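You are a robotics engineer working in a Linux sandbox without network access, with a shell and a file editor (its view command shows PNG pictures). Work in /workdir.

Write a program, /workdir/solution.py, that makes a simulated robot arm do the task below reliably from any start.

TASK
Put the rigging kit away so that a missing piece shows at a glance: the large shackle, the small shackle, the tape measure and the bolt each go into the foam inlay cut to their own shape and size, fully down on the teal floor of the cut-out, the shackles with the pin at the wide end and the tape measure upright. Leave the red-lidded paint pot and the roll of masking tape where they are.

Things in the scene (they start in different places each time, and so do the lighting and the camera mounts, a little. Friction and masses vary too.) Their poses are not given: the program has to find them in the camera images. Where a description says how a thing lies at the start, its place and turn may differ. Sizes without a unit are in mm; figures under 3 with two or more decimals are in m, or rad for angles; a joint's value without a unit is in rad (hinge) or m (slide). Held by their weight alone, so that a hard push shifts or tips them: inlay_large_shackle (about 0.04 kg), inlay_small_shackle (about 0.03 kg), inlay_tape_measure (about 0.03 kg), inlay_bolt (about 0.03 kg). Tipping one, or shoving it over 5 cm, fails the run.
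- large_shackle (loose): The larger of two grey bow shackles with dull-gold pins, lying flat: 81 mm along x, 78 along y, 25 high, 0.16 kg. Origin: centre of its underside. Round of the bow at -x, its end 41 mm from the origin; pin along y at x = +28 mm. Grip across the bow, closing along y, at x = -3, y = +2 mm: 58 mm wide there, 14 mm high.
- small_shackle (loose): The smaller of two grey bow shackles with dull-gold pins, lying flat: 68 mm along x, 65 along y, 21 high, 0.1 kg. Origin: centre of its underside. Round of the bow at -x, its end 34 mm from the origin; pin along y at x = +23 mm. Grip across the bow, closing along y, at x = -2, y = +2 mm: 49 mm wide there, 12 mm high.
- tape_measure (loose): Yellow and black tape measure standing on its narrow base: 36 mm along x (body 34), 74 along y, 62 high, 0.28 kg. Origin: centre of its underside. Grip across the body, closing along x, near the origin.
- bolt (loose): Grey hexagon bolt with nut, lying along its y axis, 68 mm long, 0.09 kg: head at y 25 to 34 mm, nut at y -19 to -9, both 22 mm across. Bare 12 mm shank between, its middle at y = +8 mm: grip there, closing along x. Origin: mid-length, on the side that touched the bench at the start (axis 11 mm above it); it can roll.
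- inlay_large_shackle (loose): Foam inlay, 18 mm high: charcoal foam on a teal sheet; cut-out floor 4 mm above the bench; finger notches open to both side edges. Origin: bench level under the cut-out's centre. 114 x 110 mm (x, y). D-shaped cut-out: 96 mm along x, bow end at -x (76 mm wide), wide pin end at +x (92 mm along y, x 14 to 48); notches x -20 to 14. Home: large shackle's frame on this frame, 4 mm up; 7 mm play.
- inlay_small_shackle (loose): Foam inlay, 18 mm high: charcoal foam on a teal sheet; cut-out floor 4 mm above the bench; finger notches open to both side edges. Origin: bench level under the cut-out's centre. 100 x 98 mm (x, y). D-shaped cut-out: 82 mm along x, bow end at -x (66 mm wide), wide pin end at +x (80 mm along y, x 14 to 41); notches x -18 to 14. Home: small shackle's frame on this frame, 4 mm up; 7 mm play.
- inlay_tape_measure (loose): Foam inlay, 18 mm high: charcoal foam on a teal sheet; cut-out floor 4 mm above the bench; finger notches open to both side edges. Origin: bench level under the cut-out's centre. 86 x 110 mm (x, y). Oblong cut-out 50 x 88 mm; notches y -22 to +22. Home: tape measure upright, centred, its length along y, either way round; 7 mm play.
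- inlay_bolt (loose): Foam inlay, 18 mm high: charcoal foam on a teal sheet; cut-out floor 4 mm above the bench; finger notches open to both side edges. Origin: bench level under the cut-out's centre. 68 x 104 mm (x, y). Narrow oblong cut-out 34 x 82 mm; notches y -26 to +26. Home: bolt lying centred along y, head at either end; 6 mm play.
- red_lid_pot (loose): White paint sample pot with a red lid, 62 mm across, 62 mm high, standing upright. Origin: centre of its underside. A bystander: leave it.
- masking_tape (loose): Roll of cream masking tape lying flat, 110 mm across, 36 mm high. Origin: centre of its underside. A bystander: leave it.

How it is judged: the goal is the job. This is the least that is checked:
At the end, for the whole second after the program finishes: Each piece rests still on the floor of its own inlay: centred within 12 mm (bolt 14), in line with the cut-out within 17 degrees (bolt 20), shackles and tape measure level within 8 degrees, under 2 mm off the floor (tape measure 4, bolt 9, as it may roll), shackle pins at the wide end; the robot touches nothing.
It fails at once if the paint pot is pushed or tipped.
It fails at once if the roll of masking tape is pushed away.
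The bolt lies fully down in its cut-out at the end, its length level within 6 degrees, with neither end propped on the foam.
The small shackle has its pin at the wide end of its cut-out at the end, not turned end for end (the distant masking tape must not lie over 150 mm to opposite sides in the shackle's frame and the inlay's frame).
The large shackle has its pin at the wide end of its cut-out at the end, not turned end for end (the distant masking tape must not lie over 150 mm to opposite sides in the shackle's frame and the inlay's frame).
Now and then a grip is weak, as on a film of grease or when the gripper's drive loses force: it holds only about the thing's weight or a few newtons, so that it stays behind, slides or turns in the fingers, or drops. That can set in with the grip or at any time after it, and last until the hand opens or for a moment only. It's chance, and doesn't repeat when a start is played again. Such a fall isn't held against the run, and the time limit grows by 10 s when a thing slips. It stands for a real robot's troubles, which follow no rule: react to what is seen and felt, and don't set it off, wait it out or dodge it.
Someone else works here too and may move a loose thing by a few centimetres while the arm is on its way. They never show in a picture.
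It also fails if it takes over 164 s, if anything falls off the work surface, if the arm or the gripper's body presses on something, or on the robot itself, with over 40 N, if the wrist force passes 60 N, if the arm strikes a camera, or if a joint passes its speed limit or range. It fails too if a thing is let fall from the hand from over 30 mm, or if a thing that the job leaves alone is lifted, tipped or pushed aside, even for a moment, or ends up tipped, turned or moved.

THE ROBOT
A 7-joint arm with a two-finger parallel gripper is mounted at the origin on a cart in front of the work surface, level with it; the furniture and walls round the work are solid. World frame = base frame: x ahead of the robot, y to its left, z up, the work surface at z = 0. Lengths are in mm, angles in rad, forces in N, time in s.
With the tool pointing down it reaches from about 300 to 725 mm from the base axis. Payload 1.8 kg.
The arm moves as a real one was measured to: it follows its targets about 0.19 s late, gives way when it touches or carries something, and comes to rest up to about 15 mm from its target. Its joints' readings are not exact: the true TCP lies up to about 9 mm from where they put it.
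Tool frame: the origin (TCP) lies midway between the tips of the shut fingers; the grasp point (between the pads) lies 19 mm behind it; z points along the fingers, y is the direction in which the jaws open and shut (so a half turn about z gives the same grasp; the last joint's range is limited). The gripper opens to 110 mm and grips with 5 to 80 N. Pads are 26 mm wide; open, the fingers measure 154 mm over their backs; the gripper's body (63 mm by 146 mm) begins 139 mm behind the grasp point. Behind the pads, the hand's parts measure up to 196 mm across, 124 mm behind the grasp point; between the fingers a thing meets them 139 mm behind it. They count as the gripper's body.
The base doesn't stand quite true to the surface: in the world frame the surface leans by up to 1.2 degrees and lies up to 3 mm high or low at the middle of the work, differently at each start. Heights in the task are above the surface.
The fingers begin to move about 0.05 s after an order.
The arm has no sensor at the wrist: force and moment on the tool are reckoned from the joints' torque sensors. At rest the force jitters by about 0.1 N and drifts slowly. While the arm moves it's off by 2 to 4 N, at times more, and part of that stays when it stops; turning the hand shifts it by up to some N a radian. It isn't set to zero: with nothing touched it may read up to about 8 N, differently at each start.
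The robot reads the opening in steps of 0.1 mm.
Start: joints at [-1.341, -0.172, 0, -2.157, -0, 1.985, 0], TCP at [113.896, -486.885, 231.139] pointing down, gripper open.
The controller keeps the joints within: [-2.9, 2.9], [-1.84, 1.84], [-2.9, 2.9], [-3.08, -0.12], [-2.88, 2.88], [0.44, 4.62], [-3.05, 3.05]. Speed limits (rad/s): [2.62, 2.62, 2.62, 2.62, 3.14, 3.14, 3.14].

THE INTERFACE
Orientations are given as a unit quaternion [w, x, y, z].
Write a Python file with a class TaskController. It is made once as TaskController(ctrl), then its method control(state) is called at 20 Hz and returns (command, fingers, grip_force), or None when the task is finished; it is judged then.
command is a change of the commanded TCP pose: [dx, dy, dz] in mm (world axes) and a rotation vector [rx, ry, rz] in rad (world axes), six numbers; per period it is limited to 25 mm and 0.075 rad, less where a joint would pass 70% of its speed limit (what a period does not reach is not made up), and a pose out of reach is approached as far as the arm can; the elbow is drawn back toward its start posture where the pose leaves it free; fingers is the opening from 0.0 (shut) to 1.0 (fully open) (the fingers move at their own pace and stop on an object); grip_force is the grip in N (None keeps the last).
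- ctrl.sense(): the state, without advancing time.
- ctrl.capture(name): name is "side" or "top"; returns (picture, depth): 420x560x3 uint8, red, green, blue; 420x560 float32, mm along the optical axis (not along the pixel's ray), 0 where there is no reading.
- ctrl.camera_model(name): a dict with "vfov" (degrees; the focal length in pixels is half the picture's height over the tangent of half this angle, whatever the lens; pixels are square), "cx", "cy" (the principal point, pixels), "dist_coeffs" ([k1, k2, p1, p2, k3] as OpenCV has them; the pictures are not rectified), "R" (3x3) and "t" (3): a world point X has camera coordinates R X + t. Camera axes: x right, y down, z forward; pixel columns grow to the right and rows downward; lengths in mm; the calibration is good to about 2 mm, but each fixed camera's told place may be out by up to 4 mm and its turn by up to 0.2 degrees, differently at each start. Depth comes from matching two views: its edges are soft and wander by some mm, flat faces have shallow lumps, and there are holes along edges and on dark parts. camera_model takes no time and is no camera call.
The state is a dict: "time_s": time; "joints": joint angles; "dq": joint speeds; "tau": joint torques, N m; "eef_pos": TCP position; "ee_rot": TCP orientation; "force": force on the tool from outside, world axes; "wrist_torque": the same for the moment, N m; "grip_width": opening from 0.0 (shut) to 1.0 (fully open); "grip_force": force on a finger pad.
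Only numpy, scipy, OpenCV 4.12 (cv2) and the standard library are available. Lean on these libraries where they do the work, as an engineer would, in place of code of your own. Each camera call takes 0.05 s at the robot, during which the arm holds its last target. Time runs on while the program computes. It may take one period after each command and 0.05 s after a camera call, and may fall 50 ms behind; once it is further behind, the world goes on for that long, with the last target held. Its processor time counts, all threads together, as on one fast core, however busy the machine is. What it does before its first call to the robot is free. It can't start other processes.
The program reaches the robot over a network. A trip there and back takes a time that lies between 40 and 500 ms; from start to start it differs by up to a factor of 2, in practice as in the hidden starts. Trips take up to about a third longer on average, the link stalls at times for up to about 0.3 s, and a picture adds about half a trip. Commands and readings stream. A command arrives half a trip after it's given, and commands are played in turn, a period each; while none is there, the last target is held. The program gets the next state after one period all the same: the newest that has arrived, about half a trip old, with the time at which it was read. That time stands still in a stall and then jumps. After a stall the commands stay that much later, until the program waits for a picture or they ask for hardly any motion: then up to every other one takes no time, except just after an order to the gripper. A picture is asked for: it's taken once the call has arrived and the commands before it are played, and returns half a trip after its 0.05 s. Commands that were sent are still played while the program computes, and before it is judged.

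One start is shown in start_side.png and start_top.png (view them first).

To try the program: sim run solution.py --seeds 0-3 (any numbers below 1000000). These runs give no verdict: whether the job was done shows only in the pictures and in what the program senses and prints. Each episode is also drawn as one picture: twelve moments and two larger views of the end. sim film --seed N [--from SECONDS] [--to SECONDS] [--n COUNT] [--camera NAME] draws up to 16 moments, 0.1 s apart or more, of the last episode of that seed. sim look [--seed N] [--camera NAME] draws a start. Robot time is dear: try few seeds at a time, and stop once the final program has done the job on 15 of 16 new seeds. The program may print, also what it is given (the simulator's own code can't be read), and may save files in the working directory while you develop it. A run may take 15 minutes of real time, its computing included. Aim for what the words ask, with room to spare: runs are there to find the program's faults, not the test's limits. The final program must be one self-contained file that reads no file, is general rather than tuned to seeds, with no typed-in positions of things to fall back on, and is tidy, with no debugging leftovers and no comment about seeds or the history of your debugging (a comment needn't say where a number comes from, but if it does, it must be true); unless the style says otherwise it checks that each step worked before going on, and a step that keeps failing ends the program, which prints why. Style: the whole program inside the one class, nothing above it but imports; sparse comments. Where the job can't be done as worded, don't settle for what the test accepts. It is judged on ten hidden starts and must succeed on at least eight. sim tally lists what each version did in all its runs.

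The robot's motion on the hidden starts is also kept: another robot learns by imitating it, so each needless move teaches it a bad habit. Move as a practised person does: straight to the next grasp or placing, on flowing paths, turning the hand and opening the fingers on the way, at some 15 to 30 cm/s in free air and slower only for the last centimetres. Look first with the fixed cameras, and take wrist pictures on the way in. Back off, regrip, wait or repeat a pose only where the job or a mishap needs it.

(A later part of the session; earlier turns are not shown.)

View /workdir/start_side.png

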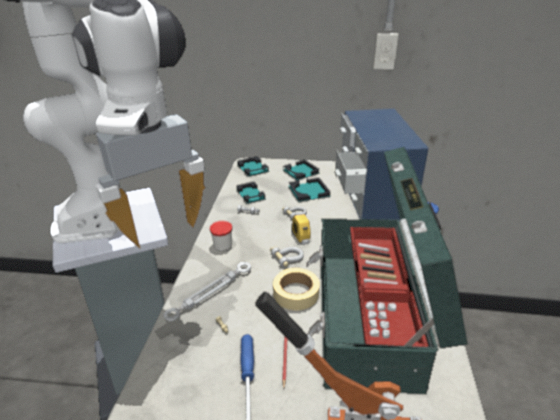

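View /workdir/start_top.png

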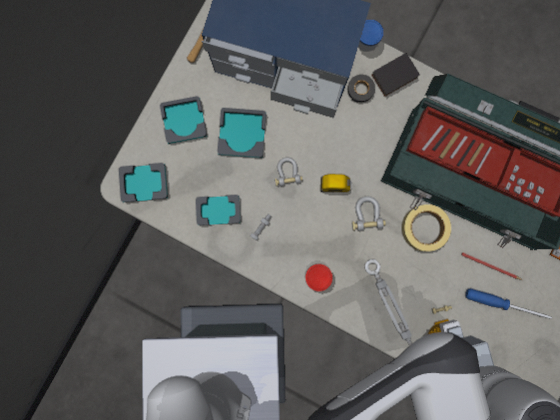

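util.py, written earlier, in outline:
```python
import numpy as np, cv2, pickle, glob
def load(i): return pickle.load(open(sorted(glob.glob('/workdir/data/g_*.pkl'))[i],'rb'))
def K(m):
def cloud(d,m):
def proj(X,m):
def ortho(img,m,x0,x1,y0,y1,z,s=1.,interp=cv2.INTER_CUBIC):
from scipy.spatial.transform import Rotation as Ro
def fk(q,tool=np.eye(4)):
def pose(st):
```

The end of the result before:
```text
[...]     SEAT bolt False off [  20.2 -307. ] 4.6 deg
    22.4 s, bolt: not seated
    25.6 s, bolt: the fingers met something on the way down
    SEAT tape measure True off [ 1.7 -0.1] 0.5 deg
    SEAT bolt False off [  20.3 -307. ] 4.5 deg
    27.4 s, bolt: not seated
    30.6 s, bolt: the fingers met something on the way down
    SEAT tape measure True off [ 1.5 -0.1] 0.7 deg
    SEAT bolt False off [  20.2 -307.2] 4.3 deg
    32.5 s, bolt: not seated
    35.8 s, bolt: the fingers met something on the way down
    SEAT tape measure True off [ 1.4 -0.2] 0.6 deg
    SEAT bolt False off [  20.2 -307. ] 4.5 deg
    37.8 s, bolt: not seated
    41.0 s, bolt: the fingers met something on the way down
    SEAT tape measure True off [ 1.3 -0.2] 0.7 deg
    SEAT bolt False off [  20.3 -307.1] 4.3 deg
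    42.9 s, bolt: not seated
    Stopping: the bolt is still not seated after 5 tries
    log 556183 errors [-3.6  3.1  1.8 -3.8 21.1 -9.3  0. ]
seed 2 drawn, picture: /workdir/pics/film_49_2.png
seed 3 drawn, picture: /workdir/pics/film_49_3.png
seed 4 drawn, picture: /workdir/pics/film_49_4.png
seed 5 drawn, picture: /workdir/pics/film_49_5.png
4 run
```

```bash
cd /workdir; head -42 data/r_556183.txt; grep -A12 "move.*large\|^ *\(2[89]\|3[0-4]\)\." data/r_350844.txt | head -40;  cat > cal.py <<'E'
from util import *
import sys
tool=np.eye(4); tool[2,3]=348.3
runs=[pickle.load(open('data/r_%s.pkl'%k,'rb'))['obs'] for k in sys.argv[1:]]
spread=np.r_[[0.005]*7,[3.0]*3,[0.002]*3,[4.0]*3,[0.003]*3,2.0]
def solve(gs,show=0):
    n=20*len(runs)+len(gs); A=[np.diag(1/np.r_[np.tile(spread,len(runs)),gs])]; b=[np.zeros(n)]; tags=[]
    for i,R in enumerate(runs):
        for o in R:
            if o['held'] and o['kind']=='finger': continue
            r=o['rows']; M=np.zeros((len(r),n)); M[:,20*i:20*i+20]=r; G=M[:,20*len(runs):]; q=o['joints']
            G[:,:7]=r[:,:7]
            if o['kind']=='cap': G[:,7:10]=r[:,7:10]@fk(np.r_[q[:6],0],tool)[0][:3,:3]; G[2,10]=1
            if o['kind']=='finger': G[:,11]=r[:,7:10]@fk(q,tool)[0][:3,2]
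            if o['kind']=='touch': G[0,12]=1
            if o['kind']=='mark': G[1,13]=1
            A.append(M/np.array(o['noise'])[:,None]); b.append(o['y']/o['noise']); tags.append((i,o['kind'],fk(q,tool)[0][:3,3].round(0),o['noise']))
    AA,bb=np.vstack(A),np.concatenate(b); w=np.ones(len(bb))
    for _ in range(8): x=np.linalg.lstsq(AA*w[:,None],bb*w)[0]; r=bb-AA@x; w=(1+(r/2)**2)**-.5; w[:n]=1
    print('cost',((w*r)**2).sum().round(1),'q',x[-14:-7]*1e3,'cap',x[-7:-3],'fing,touch,mark',x[-3:]); print(' sd',np.sqrt(np.diag(np.linalg.inv(AA.T@AA)))[-14:]*np.r_[[1e3]*7,[1]*7])
    if show:
        print(x[:-14].reshape(-1,20)*np.r_[[1e3]*7,[1]*3,[1e3]*3,[1]*3,[1e3]*3,1])
        for a,y,t in zip(A[1:],b[1:],tags):
            if t[1]!='mark' and show>1: print(t[:3],((y-a@x)*t[3]).round(1))
        for k in('cap','finger','touch','mark'): print(k,np.std([(y-a@x)*t[3] for a,y,t in zip(A[1:],b[1:],tags) if t[1]==k],0))
e=1e-6
solve(np.r_[[e]*7,e,e,e,e,e,e,e]); solve(np.r_[[.03]*7,e,e,e,e,e,e,e]); solve(np.r_[[e]*7,10,10,10,10,5,5,1]); solve(np.r_[[.02]*7,10,10,10,10,5,5,1],2)
E
python3 cal.py 888399 350844 219887 556183
```

```text
  0.7 move [ 400.76 -195.52   75.     -1.77    0.      0.  ] open 58 {'clearance': 22}
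  3.8   side: hand err [ 1.1 -0.2 -2.5  3.1  2.  -1.1] w 58.0 gf 0.0 F [ 1.  -4.3 -1.3]
  4.1   top: hand err [ 1.8  1.4 -2.7  3.6  2.1  1.2] w 58.0 gf 0.0 F [ 0.9 -4.9 -0.2]
  4.1     obs [4.3 3.  4.2]
  4.1     obs [-2.5  1.8]
  4.1     fit tape measure         side+top d [1.9 6.1 0. ] [ 0.    0.   -0.02] sc 0.93 vis 1.00
  4.1 move [ 402.64 -189.41   12.     -1.78    0.      0.  ] open 58 {'gentle': True}
  5.9   top: hand err [-0.3  0.1 -3.  -0.6  1.4  1.6] w 58.0 gf 0.0 F [ 3.  -5.2 -0.7]
  5.9     obs [ 0.  -0.1 -0.3]
  6.0     fit tape measure inlay   top      d [0. 0. 0.] [ 0.  0. -0.] sc 0.98 vis 1.00
  6.3 move [562.96 151.72  49.08  -1.67   0.     0.  ] open 0 {'clearance': 22}
  8.7   side: hand err [ 0.7 -1.8 -2.  -0.8  5.6 -3.2] w 37.7 gf 34.7 F [ 2.7 -2.8 -2.9]
  9.0   top: hand err [ 0.   0.2 -2.2  0.5  6.5 -0.2] w 37.7 gf 34.7 F [ 1.8 -3.9 -3.1]
  9.0     obs [ 1.4 -1.2  1.7]
  9.0     obs [ 0.3 -0.9]
  9.0     fit tape measure inlay   side+top d [0.2 0.1 0. ] [ 0.  0. -0.] sc 0.93 vis 0.85
  9.0     fit tape measure         side     d [-0.3 -2.5 -2.9] [-0.08  0.01  0.  ] sc 0.90 vis 0.83
  9.0 move [562.96 151.72  11.08  -1.67   0.     0.  ] open 0 {'gentle': True}
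 10.6   top: hand err [  4.   -0.4  12.7  -4.1 -10.7   0.4] w 37.6 gf 34.9 F [ 1.6 -3.   2.4]
 10.6     obs [-0.2  1.4  1.4]
 10.6 move [562.96 151.72  49.08  -1.67   0.     0.  ] open 0 {'clearance': 22}
 11.6   side: hand err [-2.3  0.6 -6.2  2.   5.4 -0.4] w 37.5 gf 34.9 F [ 1.3 -2.3 -3.3]
 11.6     obs [-3.2  0.1]
 11.6     fit tape measure inlay   side     d [0.3 1.1 0. ] [ 0.  0. -0.] sc 0.86 vis 0.84
 11.6     fit tape measure         side     d [-0.2 -1.5 -2.9] [-0.05  0.    0.  ] sc 0.90 vis 0.81
 11.6 move [562.96 151.72  11.08  -1.67   0.     0.  ] open 0 {'gentle': True}
 13.1   top: hand err [  3.4   0.4  10.6  -1.7 -11.5   1.3] w 37.5 gf 34.9 F [-0.5 -3.2 10.3]
 13.1     obs [-1.  -0.2  0.9]
 13.1 move [562.96 151.72  49.08  -1.67   0.     0.  ] open 0 {'clearance': 22}
 14.2   side: hand err [-3.6 -0.1 -7.6  1.5 12.1 -0.1] w 37.5 gf 34.9 F [ 1.2 -3.  -3.7]
 14.2     obs [-2.3  0.5]
 14.2     fit tape measure inlay   side     d [-0.1  1.1  0. ] [ 0.    0.   -0.02] sc 0.87 vis 0.82
 14.2     fit tape measure         side     d [-0.3 -2.5 -3.3] [-0.08  0.01  0.  ] sc 0.90 vis 0.81
 14.2 move [562.96 151.72  11.08  -1.67   0.     0.  ] open 0 {'gentle': True}
 15.3   top: hand err [  2.9  -0.6   6.6  -4.  -10.4   5.2] w 37.5 gf 34.9 F [-3.  -2.9  9.5]
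 15.3     obs [ 0.4 -0.9  0.5]
 15.3 move [562.96 151.72  19.95  -1.67   0.     0.  ] open 0 {'gentle': True}
 16.1 move [ 521.92 -332.12   48.     -1.36    0.      0.1 ] open 44 {'clearance': 22}
 19.2   side: hand err [ 3.   2.3 -2.6  5.1 -0.4  9. ] w 44.0 gf 0.0 F [-1.1 -3.8 -0.3]
 19.2     obs [-1.1 -0.7]
 19.2     fit bolt                 side     d [-0.8 -0.4  0. ] [ 0.    0.   -0.01] sc 0.87 vis 0.86
 19.2 move [ 521.92 -332.12    0.     -1.36    0.      0.1 ] open 44 {'gentle': True}
 28.7   top: hand err [ 3.2 -1.4  2.6 -4.6 -5.3 -0.3] w 13.7 gf 35.1 F [0.2 0.1 3.2]
 28.7     obs [ 1.6 -0.7  0.1]
 28.8     fit large shackle        top      d [-0. -0.  0.] [ 0.  0. -0.] sc 0.96 vis 1.00
 28.9 move [ 406.08 -251.43   48.     -2.77    0.1     0.  ] open 80 {'clearance': 22}
 31.3   side: hand err [ 0.6  0.6 -3.6  4.5  4.3 -4.2] w 80.0 gf 0.0 F [ 2.3 -1.7  0.6]
 31.3     obs [-0.4  0.3]
 31.3     fit large shackle        side     d [-0.3 -3.1  0. ] [0. 0. 0.] sc 0.91 vis 0.94
 31.3 move [ 406.08 -251.43    0.     -2.77    0.1     0.  ] open 80 {'gentle': True}
 32.8   top: hand err [ 0.1 -0.3  0.1 -0.1 -3.3  1.6] w 80.3 gf 1.6 F [-2.  -1.7  3.6]
 32.8     obs [ 0.1 -0.5 -0.9]
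 32.8     fit large shackle inlay  top      d [-0.1  0.1  0. ] [0. 0. 0.] sc 0.98 vis 1.00
 32.9     fit bolt inlay           top      d [-2.5  0.   0. ] [ 0.  0. -0.] sc 0.97 vis 0.88
 33.0     fit bolt                 top      d [ 0.3 -0.9  0. ] [0.   0.   0.05] sc 0.92 vis 1.00
 33.0 SEAT bolt True off [ 5.6 -3.4] 2.7 deg
 33.1 move [678.84  39.18  47.     0.04   0.1    0.  ] open 0 {'clearance': 42}
 34.1 move [ 551.7  -102.29  100.     -2.21    0.      0.  ] open 0 {'clearance': 25}
 35.6   top: hand err [ 1.2 -1.5 -4.3 -1.9  5.3 -7.5] w 0.4 gf 0.0 F [ 1.3 -0.9  0.5]
 35.6     fit tape measure inlay   top      d [0. 0. 0.] [0. 0. 0.] sc 0.00 vis 0.00
 35.6     fit large shackle inlay  top      d [-0.1 -0.8  0. ] [0.   0.   0.01] sc 0.99 vis 0.69
 35.6     fit small shackle inlay  top      d [ 0.4 -0.1  0. ] [ 0.  0. -0.] sc 0.97 vis 0.71
 35.6     fit bolt inlay           top      d [ 0.5 -0.   0. ] [0. 0. 0.] sc 0.98 vis 0.45
 35.6     fit paint pot            top      d [0.2 0.1 0. ] [ 0.  0. -0.] sc 0.99 vis 1.00
 35.6     fit tape measure         top      d [0. 0. 0.] [0. 0. 0.] sc 0.00 vis 0.00
 35.6     fit small shackle        top      d [ 0. -0.  0.] [0. 0. 0.] sc 0.92 vis 0.99
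 35.6     fit bolt                 top      d [-0.   0.2  0. ] [ 0.  0. -0.] sc 0.91 vis 0.55
 35.6     fit large shackle        top      d [-0.4  0.8  0. ] [ 0.    0.   -0.06] sc 0.97 vis 1.00
 35.6 SEAT large shackle False off [-289.6 -275.9] -155.3 deg
 35.6 SEAT small shackle True off [ 0.9 -1.4] 0.4 deg
cost 272.3 q [-0.  0.  0. -0.  0. -0.  0.] cap [-0.  0.  0. -0.] fing,touch,mark [-0. -0.  0.]
 sd [0.001 0.001 0.001 0.001 0.001 0.001 0.001 0.    0.    0.    0.    0.    0.    0.   ]
cost 209.4 q [-8.515 10.306  7.455  1.283 26.158 -7.222  0.   ] cap [-0.  0.  0. -0.] fing,touch,mark [-0. -0.  0.]
 sd [ 3.419  2.938  3.468  2.832  2.894  3.001 30.     0.     0.     0.     0.     0.     0.     0.   ]
cost 187.4 q [ 0.  0.  0. -0.  0. -0. -0.] cap [ 1.22   4.59   2.246 -5.513] fing,touch,mark [-2.497 -0.575  0.457]
 sd [0.001 0.001 0.001 0.001 0.001 0.001 0.001 0.673 0.747 1.138 1.374 1.369 1.067 0.848]
cost 162.8 q [-2.935 10.477  3.183 -1.133 16.85  -3.678  0.   ] cap [ 0.676  1.599  1.452 -5.367] fing,touch,mark [-3.287 -0.011  0.147]
 sd [ 3.464  3.042  3.842  3.268  4.401  4.203 20.     0.984  1.122  1.219  1.48   1.392  1.081  0.855]
[[ 1.058  7.46   0.103  6.656 -1.962 -3.329  0.     1.044 -0.53  -4.106  1.733 -1.402  0.162 -1.871  3.171  4.965  2.563 -0.867  1.475 -3.27 ]
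 [ 4.389 -2.87  -4.181 -2.258 -1.16  -0.649  0.     1.018  0.29   4.435 -3.333  1.145  0.575  0.303 -1.777 -6.18   2.965  1.234 -1.423  0.958]
 [-4.87  -5.001  4.57  -5.888  1.102  4.744  0.    -1.815  1.494  0.569 -0.247  1.705 -0.859  3.572 -4.575 -1.422  1.047 -2.269  3.303  1.817]
 [-0.76   1.065 -0.294  1.419  3.073 -0.996 -0.    -0.471  1.085 -2.694  0.234  0.143 -0.232 -1.628 -4.584  5.509  3.322 -1.648  1.744  0.28 ]]
(0, 'finger', array([ 114., -487.,  232.])) [-0.2  0.6]
(0, 'cap', array([ 522., -303.,   68.])) [ 1.  -0.2 -0.9]
(0, 'finger', array([ 522., -303.,   68.])) [0.8 1.4]
(0, 'cap', array([ 527., -305.,    8.])) [ 1.2  0.3 -0.4]
(0, 'cap', array([642., -72.,  52.])) [-0.5 -1.2 -0.3]
(0, 'cap', array([641., -71.,  16.])) [-0.5  0.4  0. ]
(0, 'finger', array([ 436., -191.,   45.])) [-0.1  0.3]
(0, 'touch', array([ 444., -185.,    4.])) [-0.1]
(0, 'finger', array([ 434., -190.,   44.])) [-0.1 -1.7]
(0, 'touch', array([ 443., -185.,    4.])) [-0.3]
(0, 'finger', array([ 435., -190.,   43.])) [ 0.  -1.4]
(0, 'touch', array([ 444., -185.,    4.])) [-0.2]
(0, 'finger', array([ 435., -191.,   43.])) [-1.1 -2.1]
(0, 'touch', array([ 443., -185.,    4.])) [-0.3]
(0, 'finger', array([ 435., -190.,   43.])) [ 0.4 -0.6]
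(0, 'touch', array([ 445., -186.,    4.])) [-0.2]
(1, 'finger', array([ 114., -487.,  232.])) [ 0.3 -0.4]
(1, 'cap', array([ 520., -207.,   74.])) [0.1 0.4 0.9]
(1, 'finger', array([ 520., -207.,   74.])) [0.2 1.2]
(1, 'cap', array([ 526., -205.,   12.])) [-0.4 -0.1  0.2]
(1, 'cap', array([ 671., -107.,   21.])) [0.4 0.7 1. ]
(1, 'finger', array([ 612., -362.,   49.])) [-0.4  1.5]
(1, 'touch', array([ 617., -362.,    5.])) [1.5]
(1, 'cap', array([ 617., -362.,    5.])) [ 0.2  0.2 -0.7]
(1, 'cap', array([ 428., -114.,    5.])) [ 0.2 -0.   1. ]
(1, 'finger', array([ 400., -382.,   45.])) [-0.2 -0.6]
(1, 'touch', array([ 403., -380.,    1.])) [-0.3]
(1, 'cap', array([ 403., -380.,    1.])) [-0.3 -0.  -1. ]
(1, 'cap', array([461.,  62.,   7.])) [ 0.2 -0.3  0.2]
(1, 'finger', array([ 404., -255.,   44.])) [0.  0.8]
(1, 'touch', array([ 410., -253.,   -0.])) [1.]
(1, 'cap', array([ 410., -253.,   -0.])) [-0.2  0.  -0. ]
(1, 'finger', array([ 404., -250.,   47.])) [ 0.1 -0.1]
(1, 'touch', array([ 412., -250.,   -1.])) [1.6]
(1, 'cap', array([ 412., -250.,   -1.])) [ 0.2 -0.9  0.6]
(1, 'cap', array([686.,  30.,  18.])) [-0.5  0.1  0.3]
(1, 'cap', array([686.,  29.,  16.])) [-0.1 -1.3  0.8]
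(1, 'cap', array([685.,  29.,  15.])) [-0.4 -0.5 -0.1]
(1, 'finger', array([687.,  27.,  52.])) [-0.1  0.7]
(1, 'touch', array([687.,  29.,  12.])) [-2.2]
(1, 'cap', array([687.,  29.,  12.])) [-0.2  1.3 -2.1]
(1, 'cap', array([689.,  31.,  12.])) [ 0.5  0.  -3.6]
(2, 'finger', array([ 114., -487.,  232.])) [ 0.2 -0.9]
(2, 'cap', array([ 384., -304.,   75.])) [-0.1 -0.8  0.5]
(2, 'finger', array([ 384., -304.,   75.])) [-0.2  2.2]
(2, 'cap', array([ 391., -309.,   18.])) [-0.3  0.1 -0.2]
(2, 'cap', array([627., -66.,  54.])) [ 0.2 -0.8  0.7]
(2, 'cap', array([626., -66.,  19.])) [ 0.1  0.3 -0.7]
(2, 'finger', array([ 590., -288.,   45.])) [0.1 0.3]
(2, 'touch', array([ 594., -286.,    7.])) [1.1]
(2, 'cap', array([ 594., -286.,    7.])) [0.1 1.2 0.3]
(2, 'cap', array([500.,  99.,  10.])) [-0.5  0.5  0.3]
(2, 'finger', array([ 468., -303.,   53.])) [ 0.5 -0. ]
(2, 'touch', array([ 464., -302.,   10.])) [-0.5]
(2, 'cap', array([ 464., -302.,    9.])) [-0.4  0.7  0.2]
(2, 'cap', array([648., 106.,   9.])) [ 0.6  0.1 -1.1]
(2, 'finger', array([ 449., -199.,   51.])) [-0.5  0.4]
(2, 'touch', array([ 455., -200.,    7.])) [1.]
(2, 'cap', array([ 455., -200.,    7.])) [-0.1 -0.4  0.1]
(2, 'cap', array([440., -69.,  10.])) [ 0.1 -1.5  0.5]
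(3, 'finger', array([ 114., -487.,  232.])) [-0.2 -0.7]
(3, 'cap', array([ 401., -196.,   67.])) [-0.   0.1  0. ]
(3, 'finger', array([ 401., -196.,   67.])) [0.2 2.5]
(3, 'cap', array([ 407., -191.,    7.])) [ 0.3  0.1 -0.8]
(3, 'cap', array([570., 153.,  51.])) [ 0.2 -0.1  0.1]
(3, 'cap', array([572., 153.,  29.])) [-0.   1.   0.3]
(3, 'cap', array([573., 153.,  28.])) [-0.9  0.   0.2]
(3, 'cap', array([573., 151.,  27.])) [ 0.2 -0.7  0.1]
(3, 'finger', array([ 523., -335.,   43.])) [ 0.  -0.2]
(3, 'touch', array([ 527., -336.,    3.])) [-0.]
(3, 'finger', array([ 522., -339.,   42.])) [ 0.  -0.5]
(3, 'touch', array([ 527., -335.,    3.])) [-0.1]
(3, 'finger', array([ 523., -339.,   42.])) [ 0.  -0.3]
(3, 'touch', array([ 528., -334.,    3.])) [-0.1]
(3, 'finger', array([ 523., -340.,   42.])) [-0.  -0.3]
(3, 'touch', array([ 528., -334.,    3.])) [-0.1]
(3, 'finger', array([ 522., -340.,   42.])) [-0.  -0.4]
(3, 'touch', array([ 528., -334.,    3.])) [-0.1]
cap [0.428 0.642 0.9  ]
finger [0.341 1.082]
touch [0.855]
mark [0.392 0.646]
```

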